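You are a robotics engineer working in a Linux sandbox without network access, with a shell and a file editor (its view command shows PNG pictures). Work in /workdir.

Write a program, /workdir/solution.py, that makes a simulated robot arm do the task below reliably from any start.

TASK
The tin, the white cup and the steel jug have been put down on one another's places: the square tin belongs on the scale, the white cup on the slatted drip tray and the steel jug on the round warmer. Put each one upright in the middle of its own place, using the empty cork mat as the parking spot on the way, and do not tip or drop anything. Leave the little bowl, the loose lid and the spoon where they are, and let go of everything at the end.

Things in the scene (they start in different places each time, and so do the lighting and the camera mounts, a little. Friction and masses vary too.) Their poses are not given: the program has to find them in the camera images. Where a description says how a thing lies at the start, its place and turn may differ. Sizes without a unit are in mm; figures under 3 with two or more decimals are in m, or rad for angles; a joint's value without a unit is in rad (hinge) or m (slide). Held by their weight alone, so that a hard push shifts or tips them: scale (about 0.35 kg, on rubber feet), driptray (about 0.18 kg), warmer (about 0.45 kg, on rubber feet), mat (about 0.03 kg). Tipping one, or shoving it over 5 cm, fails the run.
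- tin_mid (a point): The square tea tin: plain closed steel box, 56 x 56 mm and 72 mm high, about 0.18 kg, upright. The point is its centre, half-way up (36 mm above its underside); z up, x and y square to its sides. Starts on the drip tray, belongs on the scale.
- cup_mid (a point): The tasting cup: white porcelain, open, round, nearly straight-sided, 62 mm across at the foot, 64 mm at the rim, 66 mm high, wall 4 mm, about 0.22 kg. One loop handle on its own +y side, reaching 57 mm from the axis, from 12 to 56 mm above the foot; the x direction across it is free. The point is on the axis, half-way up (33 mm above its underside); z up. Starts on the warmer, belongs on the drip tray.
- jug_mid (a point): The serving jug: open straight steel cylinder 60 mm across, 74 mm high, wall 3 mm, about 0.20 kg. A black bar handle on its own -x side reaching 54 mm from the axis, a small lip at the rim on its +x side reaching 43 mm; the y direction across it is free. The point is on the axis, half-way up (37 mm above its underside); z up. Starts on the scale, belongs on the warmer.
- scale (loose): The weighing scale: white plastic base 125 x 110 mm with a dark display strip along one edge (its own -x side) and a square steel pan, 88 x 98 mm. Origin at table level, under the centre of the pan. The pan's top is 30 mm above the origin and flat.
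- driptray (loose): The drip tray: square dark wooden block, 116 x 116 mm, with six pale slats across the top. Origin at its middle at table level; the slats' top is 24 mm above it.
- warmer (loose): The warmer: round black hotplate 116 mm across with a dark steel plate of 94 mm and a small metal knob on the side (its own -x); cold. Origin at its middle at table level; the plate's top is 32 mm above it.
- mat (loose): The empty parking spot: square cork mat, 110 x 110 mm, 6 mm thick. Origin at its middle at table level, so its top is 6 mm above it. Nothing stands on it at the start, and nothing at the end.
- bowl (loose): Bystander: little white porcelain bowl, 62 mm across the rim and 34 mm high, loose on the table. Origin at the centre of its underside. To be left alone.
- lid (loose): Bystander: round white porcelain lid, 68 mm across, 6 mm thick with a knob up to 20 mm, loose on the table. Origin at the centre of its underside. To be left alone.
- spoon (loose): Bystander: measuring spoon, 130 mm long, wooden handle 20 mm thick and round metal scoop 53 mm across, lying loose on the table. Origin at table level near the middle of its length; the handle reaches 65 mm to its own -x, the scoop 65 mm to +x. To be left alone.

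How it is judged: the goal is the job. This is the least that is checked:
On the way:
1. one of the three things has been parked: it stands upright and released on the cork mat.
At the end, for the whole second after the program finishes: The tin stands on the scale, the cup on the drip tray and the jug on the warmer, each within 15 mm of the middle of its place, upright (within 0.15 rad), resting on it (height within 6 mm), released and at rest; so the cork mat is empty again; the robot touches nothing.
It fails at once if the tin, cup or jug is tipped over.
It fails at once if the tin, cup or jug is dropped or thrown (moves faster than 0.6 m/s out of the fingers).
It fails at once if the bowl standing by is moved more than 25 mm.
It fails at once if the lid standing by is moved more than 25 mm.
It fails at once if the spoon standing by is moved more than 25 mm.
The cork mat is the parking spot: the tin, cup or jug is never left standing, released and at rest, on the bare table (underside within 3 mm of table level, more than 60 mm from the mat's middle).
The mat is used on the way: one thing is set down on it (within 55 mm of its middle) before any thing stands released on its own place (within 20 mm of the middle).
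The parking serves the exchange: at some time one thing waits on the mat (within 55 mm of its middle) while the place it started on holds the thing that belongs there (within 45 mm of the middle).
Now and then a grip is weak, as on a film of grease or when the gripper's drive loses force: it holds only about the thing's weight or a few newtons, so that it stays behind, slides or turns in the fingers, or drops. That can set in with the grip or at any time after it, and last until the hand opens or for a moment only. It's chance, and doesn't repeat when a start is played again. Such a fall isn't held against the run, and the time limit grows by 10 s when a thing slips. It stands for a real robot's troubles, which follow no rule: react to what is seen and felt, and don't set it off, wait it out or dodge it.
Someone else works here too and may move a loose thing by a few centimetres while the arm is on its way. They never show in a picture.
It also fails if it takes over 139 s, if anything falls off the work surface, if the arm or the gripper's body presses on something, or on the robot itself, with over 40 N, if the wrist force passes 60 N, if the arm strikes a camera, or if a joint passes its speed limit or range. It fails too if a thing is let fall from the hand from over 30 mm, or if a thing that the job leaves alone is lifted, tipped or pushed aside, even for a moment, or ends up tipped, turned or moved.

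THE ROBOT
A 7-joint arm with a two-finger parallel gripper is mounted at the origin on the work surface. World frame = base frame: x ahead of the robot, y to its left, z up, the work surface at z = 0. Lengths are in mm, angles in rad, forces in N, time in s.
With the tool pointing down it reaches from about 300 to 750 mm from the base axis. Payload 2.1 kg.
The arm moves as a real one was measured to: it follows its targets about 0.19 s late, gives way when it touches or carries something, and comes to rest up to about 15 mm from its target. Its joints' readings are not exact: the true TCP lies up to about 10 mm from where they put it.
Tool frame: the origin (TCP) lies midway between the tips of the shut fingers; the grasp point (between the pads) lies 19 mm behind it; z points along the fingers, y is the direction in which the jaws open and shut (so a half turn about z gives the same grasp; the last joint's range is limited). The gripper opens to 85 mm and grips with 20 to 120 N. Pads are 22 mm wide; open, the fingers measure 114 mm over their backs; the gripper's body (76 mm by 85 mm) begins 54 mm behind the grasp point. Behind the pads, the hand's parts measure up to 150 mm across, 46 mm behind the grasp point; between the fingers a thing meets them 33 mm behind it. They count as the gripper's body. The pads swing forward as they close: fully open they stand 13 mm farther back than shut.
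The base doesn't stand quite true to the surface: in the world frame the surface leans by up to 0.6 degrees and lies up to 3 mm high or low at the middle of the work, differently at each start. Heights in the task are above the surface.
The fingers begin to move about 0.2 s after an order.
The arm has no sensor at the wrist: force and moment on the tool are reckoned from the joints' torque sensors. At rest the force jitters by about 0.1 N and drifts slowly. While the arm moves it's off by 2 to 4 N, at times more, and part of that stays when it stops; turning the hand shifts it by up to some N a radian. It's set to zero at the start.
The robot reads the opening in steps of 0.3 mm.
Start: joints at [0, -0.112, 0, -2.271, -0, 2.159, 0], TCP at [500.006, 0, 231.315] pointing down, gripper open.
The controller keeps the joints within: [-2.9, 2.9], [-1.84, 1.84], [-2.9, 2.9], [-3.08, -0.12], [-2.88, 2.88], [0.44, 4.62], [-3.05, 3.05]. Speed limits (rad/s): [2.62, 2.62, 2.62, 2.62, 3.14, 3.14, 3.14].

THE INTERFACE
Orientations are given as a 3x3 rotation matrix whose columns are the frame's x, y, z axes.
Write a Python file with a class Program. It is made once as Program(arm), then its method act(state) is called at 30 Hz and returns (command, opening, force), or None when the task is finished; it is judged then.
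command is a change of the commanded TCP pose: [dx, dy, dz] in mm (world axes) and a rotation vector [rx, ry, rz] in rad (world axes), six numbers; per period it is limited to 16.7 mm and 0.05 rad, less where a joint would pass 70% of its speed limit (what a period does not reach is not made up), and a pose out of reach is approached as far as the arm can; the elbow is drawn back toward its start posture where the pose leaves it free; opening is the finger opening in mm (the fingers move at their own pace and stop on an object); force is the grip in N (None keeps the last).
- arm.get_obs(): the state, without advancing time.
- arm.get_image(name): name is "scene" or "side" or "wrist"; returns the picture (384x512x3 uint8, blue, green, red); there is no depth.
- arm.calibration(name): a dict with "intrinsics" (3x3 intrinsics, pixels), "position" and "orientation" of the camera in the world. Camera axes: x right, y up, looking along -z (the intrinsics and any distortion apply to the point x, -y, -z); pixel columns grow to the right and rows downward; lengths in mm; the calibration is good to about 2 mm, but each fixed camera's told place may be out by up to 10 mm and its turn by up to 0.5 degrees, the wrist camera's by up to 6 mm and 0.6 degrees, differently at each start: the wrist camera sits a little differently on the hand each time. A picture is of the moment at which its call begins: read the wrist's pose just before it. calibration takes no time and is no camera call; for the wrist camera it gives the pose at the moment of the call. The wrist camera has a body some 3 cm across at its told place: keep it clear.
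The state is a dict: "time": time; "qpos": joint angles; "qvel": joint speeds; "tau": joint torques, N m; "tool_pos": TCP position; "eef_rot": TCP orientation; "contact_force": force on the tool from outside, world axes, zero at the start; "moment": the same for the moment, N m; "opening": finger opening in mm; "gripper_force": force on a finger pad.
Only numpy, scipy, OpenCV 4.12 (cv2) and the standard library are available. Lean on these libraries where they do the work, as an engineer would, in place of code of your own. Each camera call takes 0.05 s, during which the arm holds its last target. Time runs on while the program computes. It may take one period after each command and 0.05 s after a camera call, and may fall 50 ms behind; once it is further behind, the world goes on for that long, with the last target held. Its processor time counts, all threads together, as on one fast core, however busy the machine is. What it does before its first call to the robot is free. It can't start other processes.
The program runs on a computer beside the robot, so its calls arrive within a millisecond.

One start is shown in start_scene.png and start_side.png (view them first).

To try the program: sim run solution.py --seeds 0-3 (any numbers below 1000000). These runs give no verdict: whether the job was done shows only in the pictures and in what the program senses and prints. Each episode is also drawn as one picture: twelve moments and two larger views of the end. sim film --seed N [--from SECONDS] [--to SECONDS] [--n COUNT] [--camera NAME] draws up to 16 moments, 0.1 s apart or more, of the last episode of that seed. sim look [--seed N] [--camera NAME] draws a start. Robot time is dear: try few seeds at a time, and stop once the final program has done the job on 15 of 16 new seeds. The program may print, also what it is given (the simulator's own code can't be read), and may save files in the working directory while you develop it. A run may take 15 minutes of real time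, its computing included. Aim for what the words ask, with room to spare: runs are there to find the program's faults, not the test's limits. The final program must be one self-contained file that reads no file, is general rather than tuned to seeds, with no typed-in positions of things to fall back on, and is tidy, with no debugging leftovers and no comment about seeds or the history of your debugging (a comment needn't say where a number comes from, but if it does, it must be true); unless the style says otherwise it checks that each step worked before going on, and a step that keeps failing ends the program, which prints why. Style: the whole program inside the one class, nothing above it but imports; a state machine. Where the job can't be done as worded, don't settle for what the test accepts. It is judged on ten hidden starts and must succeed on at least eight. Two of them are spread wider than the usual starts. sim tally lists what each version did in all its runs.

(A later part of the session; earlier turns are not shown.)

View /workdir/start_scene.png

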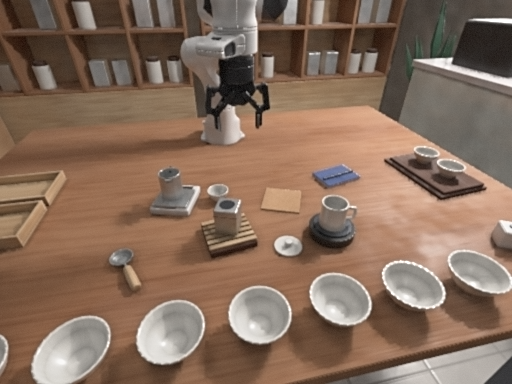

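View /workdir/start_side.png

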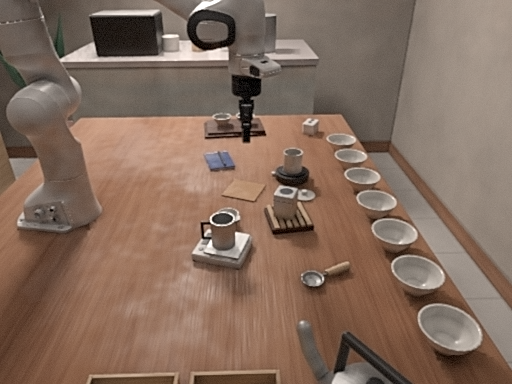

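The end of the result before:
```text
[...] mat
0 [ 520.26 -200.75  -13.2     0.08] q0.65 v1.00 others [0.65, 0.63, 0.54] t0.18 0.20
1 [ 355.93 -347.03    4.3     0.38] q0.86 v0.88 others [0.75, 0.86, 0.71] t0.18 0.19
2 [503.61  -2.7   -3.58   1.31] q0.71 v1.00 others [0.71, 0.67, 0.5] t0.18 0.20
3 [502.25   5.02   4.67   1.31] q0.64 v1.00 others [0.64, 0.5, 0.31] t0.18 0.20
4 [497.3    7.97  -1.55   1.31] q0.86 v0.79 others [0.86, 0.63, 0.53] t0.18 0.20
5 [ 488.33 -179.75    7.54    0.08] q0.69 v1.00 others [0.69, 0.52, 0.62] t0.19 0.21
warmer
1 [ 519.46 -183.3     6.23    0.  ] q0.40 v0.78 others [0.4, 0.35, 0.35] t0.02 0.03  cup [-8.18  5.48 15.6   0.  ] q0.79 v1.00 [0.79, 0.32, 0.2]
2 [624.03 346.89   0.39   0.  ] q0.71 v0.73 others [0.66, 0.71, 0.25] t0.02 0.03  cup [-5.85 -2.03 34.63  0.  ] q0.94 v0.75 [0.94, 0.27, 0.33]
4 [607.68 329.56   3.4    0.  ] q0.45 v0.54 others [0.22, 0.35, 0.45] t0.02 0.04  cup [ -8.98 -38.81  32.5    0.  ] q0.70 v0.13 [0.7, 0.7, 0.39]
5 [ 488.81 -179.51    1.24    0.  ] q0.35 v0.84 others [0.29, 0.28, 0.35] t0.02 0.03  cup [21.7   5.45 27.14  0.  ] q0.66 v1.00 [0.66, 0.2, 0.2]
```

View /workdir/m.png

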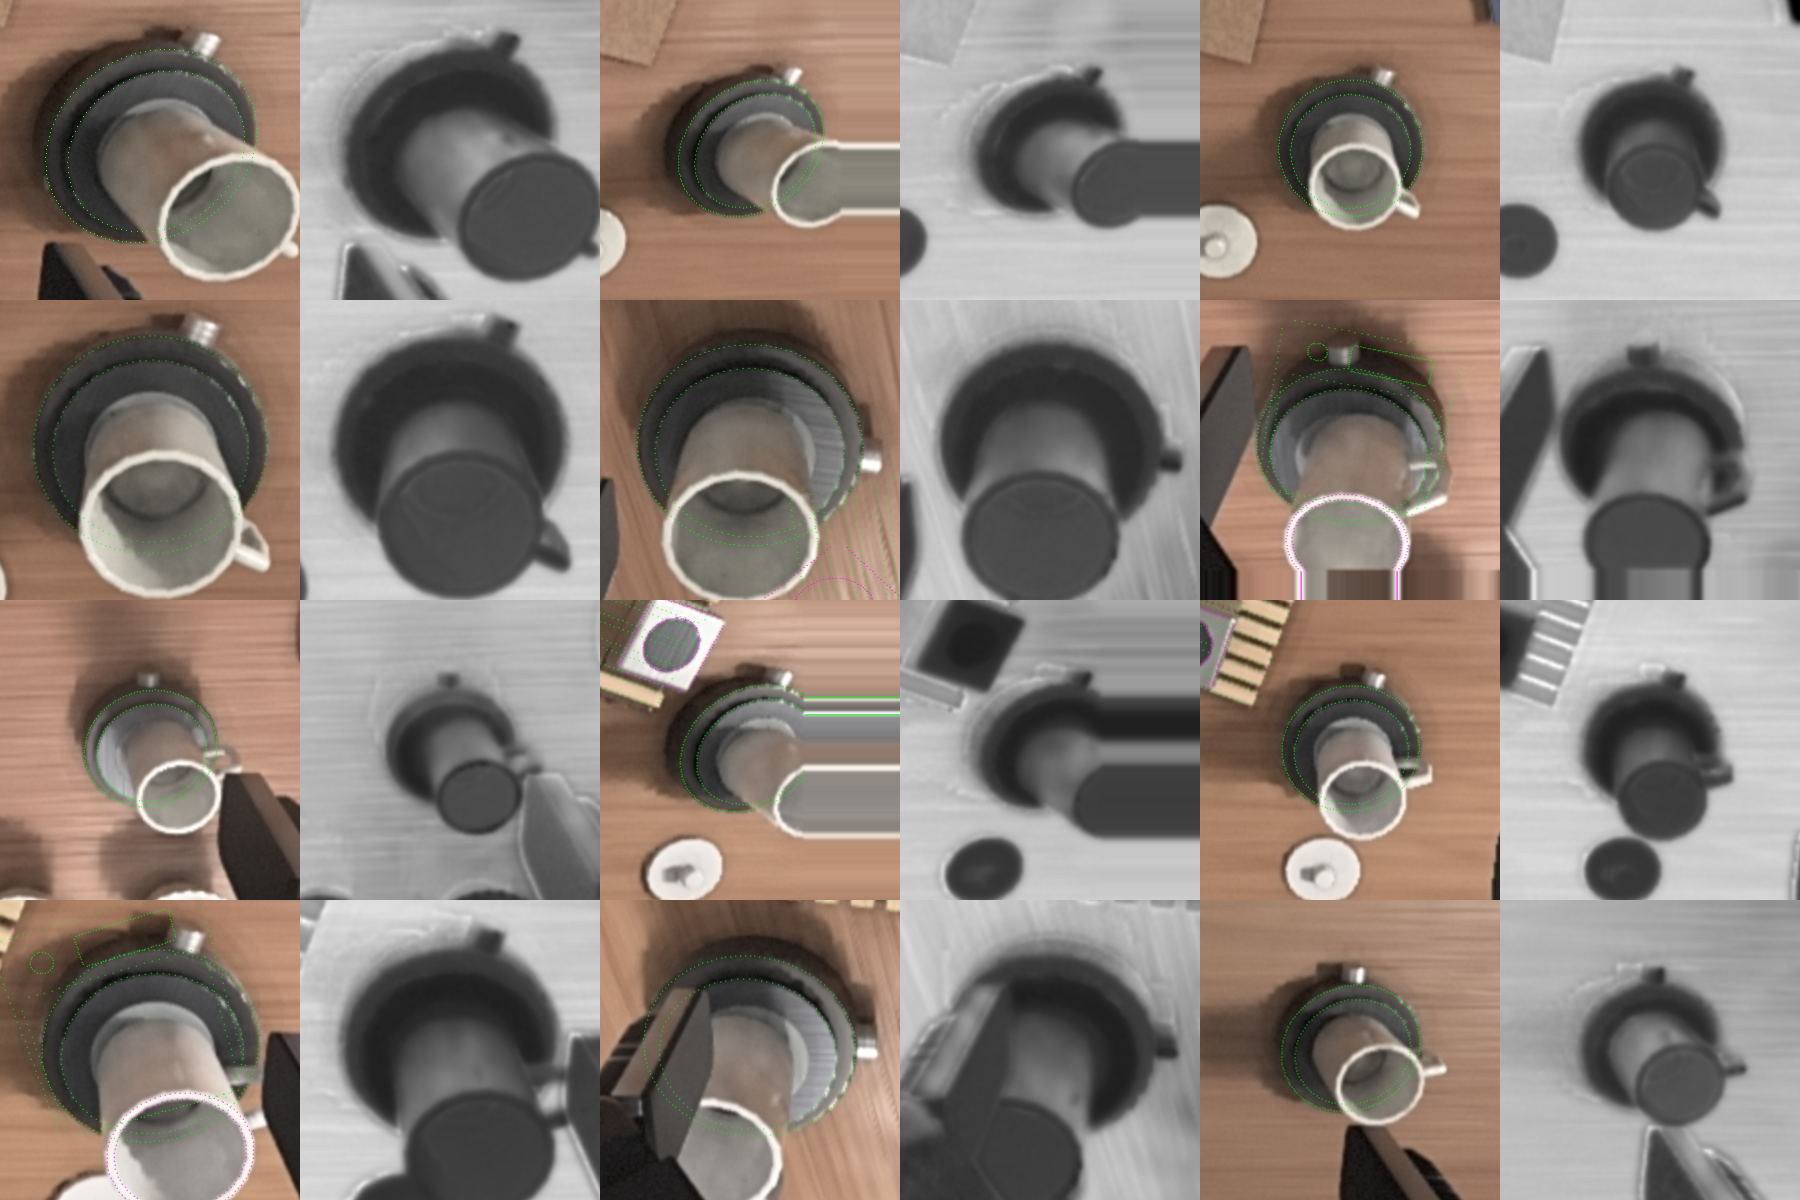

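```bash
cd /workdir; cat > dev/head.txt <<'E'
import cv2
import numpy as np
from scipy.optimize import least_squares
from scipy.spatial.transform import Rotation


class Program:
    """Puts the tin, the cup and the jug on their own places, parking the tin on the mat.

    A state machine: each state is a generator that yields one command per period and
    returns the name of the next state.

        survey -> inspect -> align -> grasp -> lift -> carry -> lower -> release -> inspect

    Inspect looks at the current job's thing and either ticks the job off or starts a move.
    Search finds a thing that is not where it was expected, and back_off follows a bump.
    Everything is found by fitting edge models of known size to wrist camera pictures.
    """

    HEIGHT = {"tin": 72.0, "cup": 66.0, "jug": 74.0}
    RADIUS = {"tin": 28.0, "cup": 32.0, "jug": 30.0}
    TOP = {"scale": 30.0, "driptray": 24.0, "warmer": 32.0, "mat": 6.0}
    START = {"tin": "driptray", "cup": "warmer", "jug": "scale"}
    # Four moves, then a last look at the three results.
    JOBS = (("tin", "mat"), ("cup", "driptray"), ("jug", "warmer"), ("tin", "scale"),
            ("jug", "warmer"), ("cup", "driptray"), ("tin", "scale"))
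    # Tool positions from which the wrist camera covers the arm's reach.
    VIEWPOINTS = ((490, -200, 400), (490, 200, 400), (590, 0, 400), (400, 330, 380),
                  (380, 0, 380), (400, -330, 380), (600, -280, 330), (600, 280, 330))

    PERIOD = 1 / 30
    LAG = 0.2               # s by which the arm trails its target
    TIME_LIMIT = 139.0
    MOVE_TIME = 20.0        # s to allow for one more pick and place
    MAX_TRIES = 5
    OPEN = 85.0
    GRIP = 60.0             # N
    GRASP_DEPTH = 35.0      # TCP below the thing's top
    TRAVEL_Z = 160.0        # TCP above the table, clear of everything
    MAX_REACH = 735.0
    FINE_CELL, COARSE_CELL = 2.0, 3.0   # mm per cell in the template searches
    FAINT_EDGE = 0.03       # contrast at which an edge counts half
    GOOD_MATCH = 0.58       # share of a model's visible edges that must be in the picture
    DOWN = np.diag([1.0, -1.0, -1.0])

    class Interrupt(Exception):
        """Leaves the running state for the one named."""

    def __init__(self, arm):
        cv2.setNumThreads(1)
        self.arm = arm
        self.models = self._build_models()
        self.mount_error = np.zeros(3)   # true minus told camera place, tool frame
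        self.poses = {}                  # name -> [x, y, z, yaw, pitch] of its underside
        self.support = dict(self.START)  # thing -> the place under it, None for the table
        self.jobs = list(self.JOBS)
        self.tries = self.searches = 0
        self.held = None                 # pose of the gripped thing in the hand frame
        self.opening = self.OPEN
        self.obs = self.reference = self.commanded = None
        self.trim = np.zeros(6)
        self.history = []
        self.state, self.routine = "survey", None

    def act(self, state):
        self.obs = state
        if self.reference is None:
            self.reference = np.r_[state["tool_pos"], 0.0, 0.0]
            self.commanded = (state["tool_pos"].copy(), self.DOWN)
        while self.state not in ("done", "failed"):
            if self.routine is None:
                self.routine = getattr(self, "_state_" + self.state)()
            try:
                return next(self.routine), self.opening, self.GRIP
            except StopIteration as end:
                self._enter(end.value)
            except self.Interrupt as jump:
                self._enter(jump.args[0])
        return None

    def _enter(self, state):
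        self.state, self.routine = state, None

    def _report(self, text):
        print(f"{self.obs['time']:5.1f} s: {text}")

    def _give_up(self, why):
        self._report("giving up: " + why)
        return "stop"

    @property
    def thing(self):
        return self.jobs[0][0]

    @property
    def goal(self):
        return self.jobs[0][1]

    # ------------------------------------------------------------------ states

    def _state_survey(self):
        """Calibrate the camera mount on the fingers, then find the four places."""
        views, quality = [self._look()], {}
        for index, point in enumerate(self.VIEWPOINTS):
            yield from self._move(np.r_[point, 0, 0])
            yield from self._wait(0.3)
            if index == 0:
                offset, match = self._mount_offset(views + [self._look()])
                if match < 0.5:
                    return self._give_up("the fingers are not recognised in the wrist picture")
                self.mount_error = -offset
            view = self._look()
            for name in self.TOP:
                if quality.get(name, 0) < 0.72:
                    pose, score = self._scan_for_place(view, name)
                    if score > quality.get(name, 0):
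                        self.poses[name], quality[name] = pose, score
            if all(quality.get(name, 0) >= 0.72 for name in self.TOP):
                break
        missing = [name for name in self.TOP if quality.get(name, 0) < 0.55]
        if missing:
            return self._give_up("cannot find the " + " and the ".join(missing))
        for thing, place in self.START.items():
            self.poses[thing] = self.poses[place] * [1, 1, 1, 0, 0] + [0, 0, self.TOP[place], 0, 0]
        return "inspect"

    def _state_inspect(self):
        """Look straight down on the job's thing; is the job done, or must it be moved?"""
        thing, goal = self.jobs[0]
        for height, yaw in ((0, self.reference[3]), (50, self._azimuth(self.poses[thing]) + 0.6)):
            yield from self._travel(self._overlook(self.poses[thing], yaw, height))
            yield from self._wait(0.35)
            view = self._look()
            if self._locate_thing(view, thing) and self._locate_handle(view, thing):
                break
        else:
            return "search"
        if self.support[thing] == goal:
            error = np.linalg.norm(self.poses[thing][:2] - self.poses[goal][:2])
            hurried = self.obs["time"] > self.TIME_LIMIT - self.MOVE_TIME
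            if error < (25 if goal == "mat" else 13 if hurried or self.tries > 2 else 7):
                self._report(f"the {thing} stands on the {goal}, {error:.1f} mm from the middle")
                self.jobs.pop(0)
                self.tries = self.searches = 0
                return "inspect" if self.jobs else "finish"
        self.tries += 1
        if self.tries > self.MAX_TRIES:
            return self._give_up(f"the {thing} is not on the {goal} after {self.MAX_TRIES} tries")
        return "align"

    def _state_search(self):
        """Look for the job's thing from higher up, over a wider area."""
        thing = self.thing
        self.searches += 1
        if self.searches <= 3:
            self._report(f"the {thing} is not where it was expected; searching")
            near = self._overlook(self.poses[thing], 0.0, 120)
            for point in (near[:3], *self.VIEWPOINTS[:3]):
                yield from self._travel(np.r_[point, 0, 0])
                yield from self._wait(0.35)
                if self._locate_thing(self._look(), thing, span=250):
                    return "inspect"
        return self._give_up(f"cannot find the {thing} standing upright")

    def _state_align(self):
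        """Bring the open jaws over the thing and follow it if it has been moved."""
        thing = self.thing
        yaw = self._grasp_yaw()
        for _ in range(4):
            aim = self.poses[thing].copy()
            yield from self._travel(np.r_[aim[:2], aim[2] + self.HEIGHT[thing] + 12, yaw, 0])
            yield from self._settle()
            if not self._locate_thing(self._look(), thing):
                break
            if np.linalg.norm(self.poses[thing][:2] - aim[:2]) < 5:
                return "grasp"
            self._report(f"the {thing} has moved")
            break
        return "inspect"

    def _state_grasp(self):
        thing = self.thing
        pose = self.poses[thing]
        target = np.r_[pose[:2], pose[2] + self.HEIGHT[thing] - self.GRASP_DEPTH,
                       self.reference[3], 0]
        yield from self._move(target, speed=70, force_limit=10)
        yield from self._settle()
        expected = self._in_hand(pose)
        seen = self._locate_held(self._look(), expected)
        if seen is None or abs(seen[0]) > 7 or abs(seen[1]) > 6:
            self._report(f"the {thing} is not between the jaws")
            return "back_off"
        yield from self._jaws(0.0)
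        if abs(self.obs["opening"] - 2 * self.RADIUS[thing]) > 7:
            self._report(f"the jaws stopped at {self.obs['opening']:.0f} mm, not on the {thing}")
            return "back_off"
        self.held = seen * [1, 0, 1, 0, 0]
        return "lift"

    def _state_lift(self):
        """Lift clear of the support and see that the thing has come along."""
        thing, gripped = self.thing, self.held.copy()
        yield from self._move(self.reference + [0, 0, 16, 0, 0], speed=60)
        yield from self._wait(0.3)
        if not self._track_held(self._look()) or gripped[2] - self.held[2] > 6:
            self._report(f"the {thing} slides in the fingers; setting it down to grip again")
            yield from self._touch_down(self.poses[thing][2] - gripped[2])
            return "release"
        return "carry"

    def _state_carry(self):
        start, place = self.reference.copy(), self.poses[self.goal]
        z = self._carry_height(start, place) - self.held[2]
        yield from self._move(np.r_[start[:2], z, start[3:]], speed=200)
        yield from self._move(np.r_[place[:2], z, self._place_yaw(), 0], speed=300)
        yield from self._wait(0.35)
        return "lower"

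    def _state_lower(self):
        """Aim at the place, look again from just above it, then feel for its top."""
        thing, goal = self.jobs[0]
        misses = 0
        for _ in range(7):
            view = self._look()
            self._track_held(view)
            if not self._locate_place(view, goal):
                misses += 1
                self._report(f"cannot see the {goal}; looking from higher up")
                yaw = self.reference[3] if misses < 2 else self._azimuth(self.poses[goal])
                yield from self._travel(self._overlook(self.poses[goal], yaw, 30 + 20 * misses))
                yield from self._wait(0.35)
                continue
            target = self._set_down_pose()
            gap = self.obs["tool_pos"] - target[:3]
            if np.linalg.norm(gap[:2]) < 4 and gap[2] < 22:
                self.reference[:2] = target[:2]
                yield from self._touch_down(target[2])
                self.poses[thing] = self._in_world(self.held) * [1, 1, 1, 1, 0]
                self.poses[thing][2] = self.poses[goal][2] + self.TOP[goal]
                self.support[thing] = goal
                return "release"
            if np.linalg.norm(gap[:2]) > 20:
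                above = max(self.reference[2], target[2] + 14)
                yield from self._move(np.r_[target[:2], above, target[3:]], speed=200)
            yield from self._move(target + [0, 0, 14, 0, 0], speed=150, force_limit=12)
            yield from self._settle()
        return self._give_up(f"cannot bring the {thing} over the {goal}")

    def _state_release(self):
        self.held = None
        yield from self._jaws(self.OPEN)
        yield from self._rise()
        return "inspect"

    def _state_back_off(self):
        """After a bump or a bad grip: let go unless carrying, and go up."""
        if self.held is not None:
            self.tries += 1
            if self.tries > self.MAX_TRIES:
                return self._give_up(f"the {self.thing} keeps bumping into something")
            yield from self._rise()
            return "carry"
        return "release"

    def _state_finish(self):
        yield from self._wait(0.2)
        self._report("done")
        return "done"

    def _state_stop(self):
        yield from self._wait(0.2)
        return "failed"

    # ------------------------------------------------------------------ motion

    def _hand_rotation(self, pose):
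        """The hand frame is the tool frame turned over, so that its z points up."""
        return Rotation.from_euler("ZY", pose[3:]).as_matrix()

    def _step(self, force_limit=25.0, trimming=(1, 1, 1, 1, 1, 1)):
        """One period's command towards the reference, with the watch for bumps and drops.

        The arm comes to rest off its target, so a slow integrator (the trim) closes the
        gap between the measured pose and the reference of a moment ago.
        """
        obs, now = self.obs, self.obs["time"]
        if self.held is not None and obs["opening"] < 2 * self.RADIUS[self.thing] - 12:
            self._note_drop()
            raise self.Interrupt("release")
        if force_limit and np.linalg.norm(obs["contact_force"]) > force_limit:
            self._report("bumped into something")
            self._halt()
            raise self.Interrupt("back_off")
        self.history = [h for h in self.history if h[0] > now - 2 * self.LAG]
        self.history.append((now, self.reference.copy()))
        past = min(self.history, key=lambda h: abs(h[0] - now + self.LAG))[1]
        recent = np.ptp([h[1] for h in self.history], axis=0) * [1, 1, 1, 100, 100]
        calm = 1 / (1 + (np.linalg.norm(recent * [1, 1, 0.3, 1, 1]) / 15) ** 2)
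        turn = self._hand_rotation(past) @ self.DOWN @ obs["eef_rot"].T
        error = np.r_[past[:3] - obs["tool_pos"], Rotation.from_matrix(turn).as_rotvec()]
        if recent[2] > 2:
            error[2] = 0
        bound = np.repeat([30.0, 0.15], 3)
        self.trim = np.clip(self.trim + 0.08 * calm * error * trimming, -bound, bound)
        rotation = (Rotation.from_rotvec(self.trim[3:]).as_matrix()
                    @ self._hand_rotation(self.reference) @ self.DOWN)
        position, last = self.commanded
        shift = self.reference[:3] + self.trim[:3] - position
        shift *= 16.0 / max(16.0, np.linalg.norm(shift))
        twist = Rotation.from_matrix(rotation @ last.T).as_rotvec()
        twist *= 0.048 / max(0.048, np.linalg.norm(twist))
        self.commanded = (position + shift, Rotation.from_rotvec(twist).as_matrix() @ last)
        return np.r_[shift, twist]

    def _halt(self):
        self.reference[:3] = self.obs["tool_pos"]
        self.history = []

    def _note_drop(self):
        thing = self.thing
        self._report(f"the {thing} has slipped out of the fingers")
        self.poses[thing][:2] = self.obs["tool_pos"][:2]
        self.held = None

    def _wait(self, seconds, **watch):
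        for _ in range(round(seconds / self.PERIOD)):
            yield self._step(**watch)

    def _move(self, target, speed=420.0, force_limit=25.0):
        """Minimum-jerk move of the reference; speed is the peak in mm/s."""
        start = self.reference.copy()
        change = target - start
        length, turn = np.linalg.norm(change[:3]), np.linalg.norm(change[3:])
        duration = max(1.875 * length / speed, np.sqrt(length / 200), 1.875 * turn / 1.35,
                       np.sqrt(turn / 1.2))
        for t in np.linspace(0, 1, int(duration / self.PERIOD) + 2)[1:]:
            self.reference = start + change * t ** 3 * (10 - 15 * t + 6 * t * t)
            yield self._step(force_limit)

    def _rise(self):
        z = self._table_z(self.reference) + self.TRAVEL_Z
        if self.held is not None:
            z += 15
        if self.reference[2] < z - 10:
            yield from self._move(np.r_[self.reference[:2], z, self.reference[3:]], speed=250,
                                  force_limit=None)

    def _travel(self, target):
        """Go to target, sideways only at a height that clears everything."""
        sideways = np.linalg.norm(target[:2] - self.reference[:2])
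        if sideways > 10 or abs(target[3] - self.reference[3]) > 0.15:
            yield from self._rise()
            clear = self._table_z(target) + self.TRAVEL_Z - 10
            if target[2] < clear:
                yield from self._move(np.r_[target[:2], clear, target[3:]])
        yield from self._move(target, speed=420 if self.held is None else 300)

    def _settle(self):
        """Wait until the arm rests on the reference, for at most about 1.5 s."""
        yield from self._wait(self.LAG)
        for _ in range(40):
            error = np.linalg.norm(self.obs["tool_pos"] - self.reference[:3])
            if error < 1.5 and np.abs(self.obs["qvel"]).max() < 0.04:
                break
            yield self._step()

    def _jaws(self, opening):
        """Open or shut the jaws and wait for them to stop, the arm held still."""
        self.opening = opening
        still = dict(force_limit=None, trimming=0)
        yield from self._wait(0.35, **still)
        for _ in range(15):
            before = self.obs["opening"]
            yield from self._wait(0.13, **still)
            if abs(self.obs["opening"] - before) < 0.5:
                break

    def _touch_down(self, z):
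        """Sink until the support pushes back, or a little past the expected TCP height z."""
        forces = [self.obs["contact_force"][2]]
        while self.obs["tool_pos"][2] > z - 6 and self.reference[2] > z - 25:
            forces.append(self.obs["contact_force"][2])
            if np.mean(forces[-3:]) - np.median(forces[:12]) > 6:
                break
            self.reference[2] -= 18 * self.PERIOD
            free = self.obs["tool_pos"][2] > z + 4
            yield self._step(trimming=np.array([1, 1, 0, 1, 1, 1]) * free)
        self.reference[2] = max(self.reference[2], self.obs["tool_pos"][2] - 2)

    # ------------------------------------------------------------------ planning

    @staticmethod
    def _azimuth(pose):
        return np.arctan2(pose[1], pose[0])

    def _table_z(self, pose):
        """Height of the table near pose, as the arm's own readings put it."""
        places = np.array([self.poses[name] for name in self.TOP])
        weights = 1 / (((places[:, :2] - pose[:2]) ** 2).sum(1) + 50 ** 2)
        return np.average(places[:, 2], weights=weights)

    def _overlook(self, pose, yaw, extra):
        """The tool pose that puts the camera nearly straight above pose."""
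        yaw = self._azimuth(pose) + np.clip(yaw - self._azimuth(pose), -2.2, 2.2)
        xy = pose[:2] + self._spin(yaw)[:2, 0] * 62
        reach = np.linalg.norm(xy)
        xy *= np.clip(reach, 320, self.MAX_REACH) / reach
        return np.r_[xy, self._table_z(pose) + self.TRAVEL_Z + extra, yaw, 0]

    def _footprint(self, thing, pose):
        """Discs (x, y, radius) that cover a thing and its handle seen from above."""
        discs = [(*pose[:2], 40 if thing == "tin" else 33)]
        if thing != "tin":
            discs += [(*(pose[:2] + self._spin(pose[3])[:2, 0] * d), 12) for d in (46, -33)]
        return np.array(discs)

    def _neighbours(self):
        return np.vstack([self._footprint(name, self.poses[name])
                          for name in self.HEIGHT if name != self.thing])

    def _best_yaw(self, xy, options, carried=None):
        """The hand's yaw at xy with the most room around it, for the least turning."""
        others, azimuth = self._neighbours(), self._azimuth(xy)

        def cost(yaw):
            discs = [(*(xy + self._spin(yaw)[:2, 1] * d), 20) for d in (-55, -30, 30, 55)]
            if carried is not None:
                discs += list(self._footprint(self.thing, np.r_[xy, 0, yaw + carried]))
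            discs = np.array(discs)
            room = (np.linalg.norm(discs[:, None, :2] - others[:, :2], axis=2)
                    - discs[:, 2:] - others[:, 2]).min()
            return (max(0, 35 - room) / 5 + abs(yaw - self.reference[3])
                    + 0.8 * abs(yaw - azimuth) ** 2)

        return min((yaw for yaw in options if abs(yaw - azimuth) < 2.5), key=cost)

    def _grasp_yaw(self):
        """Jaws square to the tin's sides, or across a handle's direction."""
        pose = self.poses[self.thing]
        period = np.pi / 2 if self.thing == "tin" else np.pi
        return self._best_yaw(pose[:2], self._wrap(pose[3], period) + period * np.arange(-3, 4))

    def _place_yaw(self):
        return self._best_yaw(self.poses[self.goal][:2],
                              self.reference[3] + 0.2 * np.arange(-15, 16), self.held[3])

    def _carry_height(self, start, end):
        """Height for the carried thing's underside: over the other things only if they are near."""
        others = self._neighbours()
        path = np.linspace(start[:2], end[:2], 40)
        room = (np.linalg.norm(path[:, None] - others[:, :2], axis=2) - others[:, 2]).min()
        return max(self._table_z(start), self._table_z(end)) + (62 if room > 115 else 130)

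    def _set_down_pose(self):
        """The tool pose at which the held thing stands level in the middle of its goal."""
        place = self.poses[self.goal]
        pitch = np.clip(-self.held[4], -0.4, 0.4) if abs(self.held[4]) > 0.1 else 0.0
        pose = np.r_[place[:2], place[2] + self.TOP[self.goal], self.reference[3], pitch]
        pose[:3] -= self._hand_rotation(pose) @ self.held[:3]
        return pose

    def _in_hand(self, pose):
        hand = self.obs["eef_rot"] @ self.DOWN
        yaw = np.arctan2(hand[1, 0], hand[0, 0])
        return np.r_[hand.T @ (pose[:3] - self.obs["tool_pos"]), pose[3] - yaw, 0]

    def _in_world(self, pose):
        hand = self.obs["eef_rot"] @ self.DOWN
        yaw = np.arctan2(hand[1, 0], hand[0, 0])
        return np.r_[self.obs["tool_pos"] + hand @ pose[:3], pose[3] + yaw, pose[4]]

    # ------------------------------------------------------------------ finding things

    def _look(self):
        self.obs, calibration = self.arm.get_obs(), self.arm.calibration("wrist")
        return self._make_view(self.arm.get_image("wrist"), self.obs, calibration)

    def _unobstructed(self, view):
        """Where the picture shows neither the hand nor one of the three things."""
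        clear = view["clear"].copy()
        for name in self.HEIGHT:
            if self.held is not None and name == self.thing:
                self._hide(clear, view["hand"], self._placed(self._body(name), self.held))
            else:
                self._hide(clear, view["world"], self._placed(self._body(name), self.poses[name]))
        return clear

    def _sample(self, view, points):
        pixels = np.float32(self._project(view["world"], points))
        return cv2.remap(view["channels"], pixels[None], None, cv2.INTER_LINEAR,
                         borderMode=cv2.BORDER_REPLICATE)[0]

    def _plausible(self, view, name, pose):
        """A place lies apart from the others, and the mat is plain warm cork inside."""
        if any(np.linalg.norm(pose[:2] - self.poses[other][:2]) < 85 for other in self.TOP
               if other in self.poses and other != name and name == "mat"):
            return False
        if name != "mat":
            return True
        ring = self._rect(-47, 47, -47, 47, self.TOP[name], step=6)[:, :3]
        light, warmth, _ = self._sample(view, self._placed(ring, pose)).T
        return np.median(warmth) > 0.2 and np.subtract(*np.percentile(light, (75, 25))) < 0.25

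    def _scan_for_place(self, view, name):
        """The best fit of a place anywhere in a survey picture, and its score."""
        best = (None, 0.0)
        centre = view["eye"][:2] + [100, 0]
        for start in self._search(view, name, view["clear"], centre, (220, 340), 0.0, 5):
            clear = view["clear"].copy()
            for thing, place in self.START.items():
                if place == name:
                    self._hide(clear, view["world"],
                               self._body(thing) + start[:3] + [0, 0, self.TOP[name]])
            unhidden = self._refine(view, "world", name, view["clear"], start, (0,) * 5, ())[2]
            pose, match, _ = self._refine(view, "world", name, clear, start,
                                          (8, 8, 6, 0.15 * (name != "warmer"), 0))
            score = match * min(1.0, unhidden / 0.9)
            if (score > best[1] and 250 < np.linalg.norm(pose[:2]) < 800
                    and self._plausible(view, name, pose)):
                best = (pose, score)
        return best

    def _locate_place(self, view, name):
        """Update a place's pose from a close picture; it may have been moved."""
        old, clear = self.poses[name], self._unobstructed(view)
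        spread = (6, 6, 4, 0.1 * (name != "warmer"), 0)
        fits = [self._refine(view, "world", name, clear, start, spread, (6, 3, 2))
                for start in [old] + self._search(view, name, clear, old, (64, 64), old[2], 3)]
        pose, match, visible = max(fits, key=lambda fit: fit[1] * fit[2] ** 0.4)
        if match < self.GOOD_MATCH or visible < 0.2:
            return False
        if np.linalg.norm(pose[:2] - old[:2]) > 15:
            self._report(f"the {name} has been moved")
        self.poses[name] = pose
        return True

    def _support_at(self, pose):
        """The place under pose (None for the bare table) and the height of its top."""
        for name, top in self.TOP.items():
            if np.linalg.norm(pose[:2] - self.poses[name][:2]) < 56:
                return name, self.poses[name][2] + top
        return None, self._table_z(pose)

    def _locate_thing(self, view, name, span=64):
        """Update a standing thing's pose, and that of the place under it."""
        old, clear = self.poses[name], view["clear"]
        turn = 0.12 * (name == "tin")
        others = [self.poses[n][:2] for n in self.HEIGHT if n != name]
        table = self._table_z(old)
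        for z in (old[2], table + 3, table + 28):
            fits = [self._refine(view, "world", name, clear, start, (5, 5, 4, turn, 0), (5, 3, 2))
                    for start in self._search(view, name, clear, old, (span, span), z, 4)]
            fits = [fit for fit in fits if fit[1] > self.GOOD_MATCH and fit[2] > 0.6
                    and min(np.linalg.norm(fit[0][:2] - xy) for xy in others) > 50]
            if fits:
                break
        else:
            return False
        pose = max(fits, key=lambda fit: fit[1] * fit[2] ** 0.4)[0]
        if name != "tin":
            pose[3] = old[3]
        self.poses[name] = pose
        nearest = min(self.TOP, key=lambda n: np.linalg.norm(self.poses[n][:2] - pose[:2]))
        seen = (np.linalg.norm(self.poses[nearest][:2] - pose[:2]) < 110
                and self._locate_place(view, nearest))
        self.support[name], z = self._support_at(pose)
        if seen and self.support[name] and abs(z - pose[2]) < 12:
            start = np.r_[pose[:2], z, pose[3:]]
            self.poses[name] = self._refine(view, "world", name, clear, start,
                                            (5, 5, 0.7, turn, 0), (5, 3, 2))[0]
        return seen or self.support[name] != self.goal

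    def _locate_handle(self, view, name):
        """Turn the pose of the cup or the jug so that its x axis points along the handle."""
        if name == "tin":
            return True
        pose = self.poses[name]
        yaws = np.arange(0, 2 * np.pi, 0.04)

        def ridge(radii, z, half_width, weights):
            """How far a radial bar stands out from both its flanks, for every yaw."""
            bar = np.array([(r, y, z) for y in (0, -half_width, half_width) for r in radii])
            points = np.vstack([bar @ self._spin(yaw).T for yaw in yaws]) + pose[:3]
            shade = (self._sample(view, points) @ weights).reshape(len(yaws), 3, -1)
            return np.tanh(2 * (shade[:, 0] - shade[:, 1:].max(1))).mean(1)

        if name == "cup":
            score = ridge(np.arange(37, 53), 52, 8, np.array([1, -1, 0]))
        else:
            score = (ridge(np.arange(36, 52), 62, 8, np.array([-1, -0.5, 0]))
                     + 0.5 * ridge(-np.arange(34, 42), 74, 12, np.array([0.7, -1, 0])))
        score = np.convolve(np.r_[score[-2:], score, score[:2]], np.ones(5) / 5, "valid")
        pose[3] = yaws[score.argmax()]
        rival = score[np.abs(self._wrap(yaws - pose[3], np.pi)) > 0.5].max()
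        return score.max() > max(0.2, rival + 0.1)

    def _locate_held(self, view, expected):
        """The pose of the thing between the jaws in the hand frame, or None."""
        name = self.thing
        starts = [expected + [dx, 0, -slide, 0, 0] for slide in (0, 6, 12, 18, 25, 32)
                  for dx in (-3, 3)]
        fits = [self._refine(view, "hand", name, view["clear"], start, (4, 3, 4, 0, 0), (9, 4))
                for start in starts]
        pose, match, _ = max(fits, key=lambda fit: fit[1])
        return pose if match > 0.4 else None

    def _track_held(self, view):
        seen = self._locate_held(view, self.held)
        if seen is not None:
            self.held = seen
        return seen is not None

E
python3 - <<'E'
s=open('/workdir/dev/vision.txt').read()
s=s.replace("rect(-27.5, 27.5, -27.5, 27.5, 72, 0, 4, 2), circle(19, 72","rect(-26.8, 26.8, -26.8, 26.8, 72, 0, 4, 2), circle(18.5, 72")
open('/workdir/solution.py','w').write((open('/workdir/dev/head.txt').read()+s).replace("seen * [1, 0, 1, 0, 0]","seen * [1, 0, 1, 1, 0]"))
E
cat > dev/logger.txt <<'E'


import pickle as _pk, os as _os, copy as _cp, time as _tm
_Base = Program
class Program(_Base):
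    def __init__(s, arm):
        super().__init__(arm); s.L=[]; s.I=[]; s.EV=[]; s.id=str(_tm.time_ns()%10**8)+str(_os.getpid()); s.saved=0
    def _enter(s, st):
        s.EV.append((s.obs['time'],'> '+st)); super()._enter(st)
    def _make_view(s, im, st, c):
        s.I.append(dict(im=im,st=st,c=c,state=s.state,mount=s.mount_error.copy(),poses=_cp.deepcopy(s.poses),held=_cp.deepcopy(s.held),jobs=list(s.jobs),support=dict(s.support)))
        return super()._make_view(im,st,c)
    def _locate_held(s,v,e):
        r=super()._locate_held(v,e); s.EV.append((s.obs['time'],f'held {np.round(e,2)} -> {r if r is None else np.round(r,2)}')); return r
    def _save(s):
        _pk.dump((s.L,s.I,s.EV),open(f'/workdir/data/r{s.id}.pkl','wb'))
    def act(s, st):
        try: r=super().act(st)
        except Exception:
            s._save(); print('log',s.id); raise
        if not s.L: print('log',s.id)
        s.L.append((st,s.state,s.reference.copy(),s.trim.copy()))
        if r is None: s._save()
        elif s.state in('release','back_off') and st['time']>s.saved+8: s.saved=st['time']; s._save()
        return r
E
cat > dev/run.sh <<'E'
cd /workdir; cat solution.py dev/logger.txt > dev/logged.py; sim run dev/logged.py --seeds $1
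E
sh dev/run.sh 0-1
```

```text
seed 0: ran (83.68 s, 5.06 s of it while the program computed)
  peaks (forces smoothed over 0.04 s; joint_speed as a share of its limit): {'wrist_N': 10.39, 'joint_speed': 0.39}
  printed:
    log 819817786704
     23.2 s: the tin stands on the mat, 3.1 mm from the middle
     44.0 s: the cup stands on the driptray, 2.3 mm from the middle
     62.0 s: the jug stands on the warmer, 2.0 mm from the middle
     75.9 s: the tin stands on the scale, 6.2 mm from the middle
     77.8 s: the jug stands on the warmer, 2.0 mm from the middle
     80.0 s: the cup stands on the driptray, 2.0 mm from the middle
     81.6 s: the tin stands on the scale, 4.0 mm from the middle
     82.3 s: done
seed 1: ran (72.92 s, 3.15 s of it while the program computed)
  peaks (forces smoothed over 0.04 s; joint_speed as a share of its limit): {'wrist_N': 8.49, 'joint_speed': 0.41}
  printed:
    log 654617466705
     22.1 s: the tin stands on the mat, 1.3 mm from the middle
     43.1 s: the cup stands on the driptray, 2.3 mm from the middle
     61.1 s: the jug is not where it was expected; searching
     64.5 s: the jug is not where it was expected; searching
     68.0 s: the jug is not where it was expected; searching
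     71.4 s: giving up: cannot find the jug standing upright
seed 0 drawn, picture: /workdir/pics/film_7_0.png
seed 1 drawn, picture: /workdir/pics/film_7_1.png
2 run
```

View /workdir/pics/film_7_0.png

```bash
cd /workdir; cat > dev/lib.py <<'E'
import pickle,cv2,numpy as np,time,sys,glob,copy
sys.path.insert(0,'/workdir')
from solution import Program
np.set_printoptions(precision=2,suppress=True,linewidth=200)
P=Program(None)
def load(i): return pickle.load(open(f'/workdir/data/r{i}.pkl','rb'))
def setup(e):
    P.mount_error=e['mount'];P.poses=copy.deepcopy(e['poses']);P.held=copy.deepcopy(e['held']);P.jobs=list(e['jobs']);P.support=dict(e['support']);P.obs=e['st']
    return P._make_view(e['im'],e['st'],e['c'])
def draw(im,view,fr,name,pose,S=1,col=(0,255,0)):
    for p in P._project(view[fr],P._placed(P.models[name]['edges'][:,:3],pose)):
        if abs(p).max()<5000: cv2.circle(im,(int((p[0]+.5)*S),int((p[1]+.5)*S)),0,col,-1)
def grid(W,n,f='/workdir/m.png'):
    W=W+[W[0]*0]*(-len(W)%n);cv2.imwrite(f,np.vstack([np.hstack(W[i:i+n]) for i in range(0,len(W),n)]))
def after(I,k):
    e=I[k];n=I[min(k+1,len(I)-1)];v=setup(e);im=e['im'].copy()
    for nm,p in n['poses'].items():
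        if n['held'] is not None and nm==n['jobs'][0][0]: draw(im,v,'hand',nm,n['held'],col=(0,0,255))
        else:
            draw(im,v,'world',nm,p,col=(255,0,255) if nm in P.HEIGHT else (0,255,0))
            if nm in('cup','jug'):
                q=P._project(v['world'],P._placed(np.array([[34,0,56],[57,0,56.]]),p)).clip(-3000,3000).astype(int);cv2.line(im,tuple(q[0]),tuple(q[1]),(255,255,0))
    cv2.putText(im,f"{k} {e['st']['time']:.1f} {e['state']}",(5,15),0,.55,(255,255,255),2);return im
E
cat > dev/show.py <<'E'
from lib import *
L,I,EV=load(sys.argv[1]);a,b=int(sys.argv[2]),int(sys.argv[3])
grid([after(I,k) for k in range(a,min(b,len(I)))],4)
for t,s in EV: print(round(t,1),s,end=' | ' if s[0]=='>' else '\n')
E
python3 dev/show.py 654617466705 3 19
```

View /workdir/m.png

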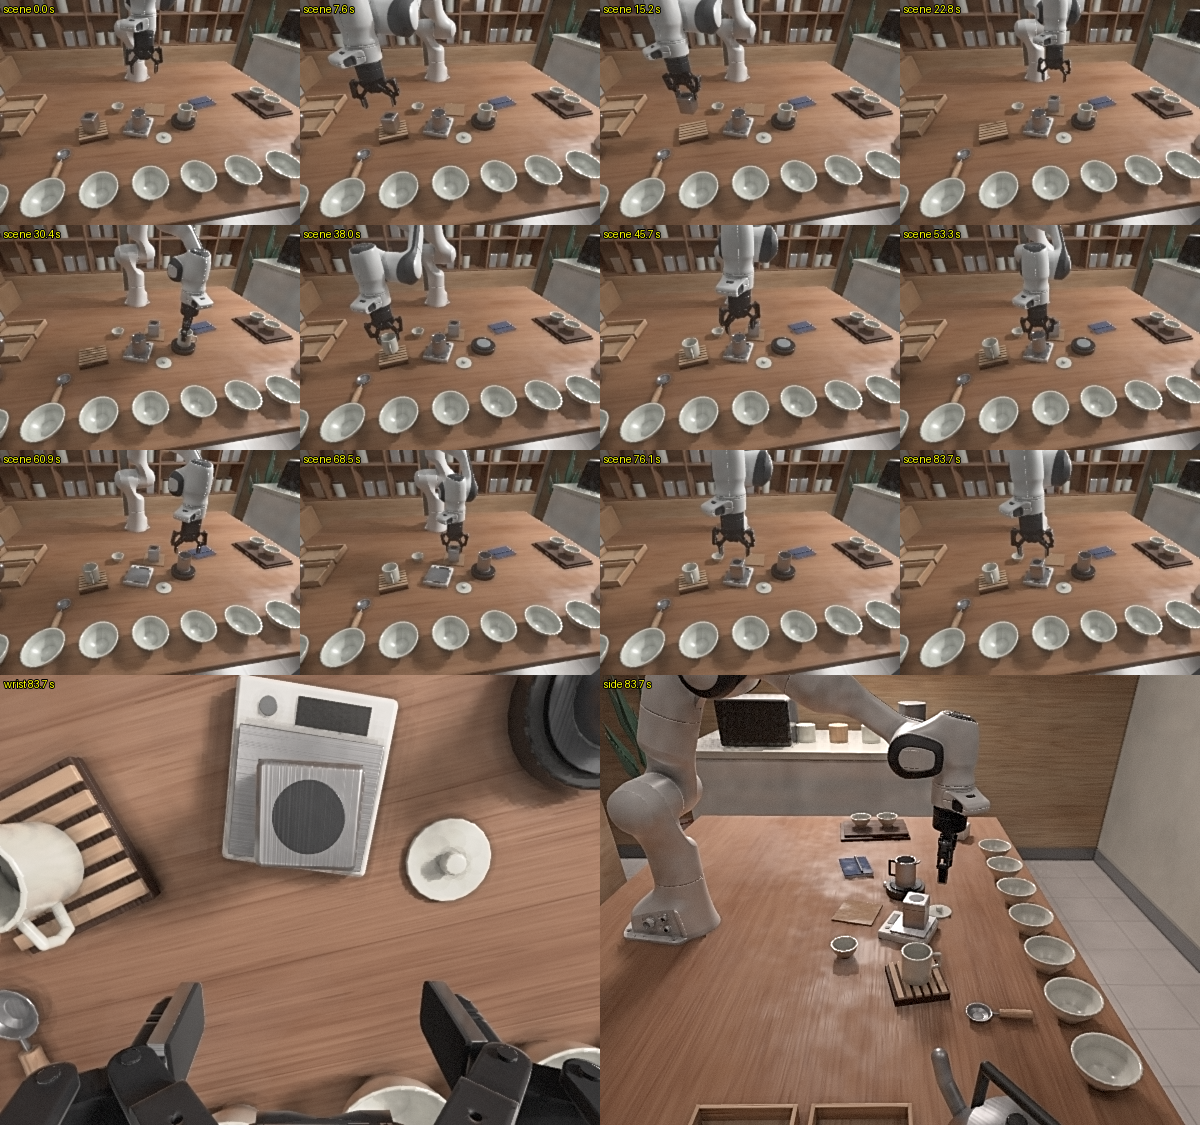

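```text
4.6 > inspect | 6.3 > align | 9.2 > grasp | 12.2 held [ -0.79  -0.5  -35.12   1.47   0.  ] -> [ -1.01  -0.15 -35.68   1.47   0.  ]
12.8 > lift | 13.7 held [ -1.01  -0.   -35.68   1.47   0.  ] -> [ -2.54  -0.28 -34.35   1.47   0.  ]
13.7 > carry | 15.7 > lower | 15.7 held [ -2.54  -0.28 -34.35   1.47   0.  ] -> [ -2.58  -0.25 -34.25   1.47   0.  ]
18.0 held [ -2.58  -0.25 -34.25   1.47   0.  ] -> [ -2.46  -0.24 -34.35   1.47   0.  ]
19.7 > release | 21.2 > inspect | 22.1 > inspect | 24.5 > align | 28.1 > grasp | 30.9 held [ -0.6   -1.29 -29.15   3.14   0.  ] -> [ -0.79  -1.03 -28.89   3.14   0.  ]
31.6 > lift | 32.4 held [ -0.79  -0.   -28.89   3.14   0.  ] -> [ -0.5    0.17 -30.65   3.14   0.  ]
32.4 > carry | 34.5 > lower | 34.5 held [ -0.5    0.17 -30.65   3.14   0.  ] -> [ -0.75   0.15 -29.98   3.14   0.  ]
36.6 held [ -0.75   0.15 -29.98   3.14   0.  ] -> [ -0.84   0.17 -29.87   3.14   0.  ]
38.4 > release | 39.9 > inspect | 43.1 > inspect | 45.8 > align | 47.8 > grasp | 50.5 held [ -0.05  -1.44 -39.43   3.14   0.  ] -> [  4.22  -2.32 -42.56   3.14   0.  ]
51.1 > lift | 52.0 held [  4.22  -0.   -42.56   3.14   0.  ] -> [  4.99  -0.68 -42.7    3.14   0.  ]
52.0 > carry | 54.7 > lower | 54.7 held [  4.99  -0.68 -42.7    3.14   0.  ] -> [ -0.16  -0.28 -38.08   3.14   0.  ]
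56.6 held [ -0.16  -0.28 -38.08   3.14   0.  ] -> [ -0.28  -0.26 -37.98   3.14   0.  ]
58.1 > release | 59.4 > inspect | 61.1 > search | 62.2 > inspect | 64.5 > search | 65.7 > inspect | 68.0 > search | 69.1 > inspect | 71.4 > search | 71.4 > stop | 71.6 > failed |
```

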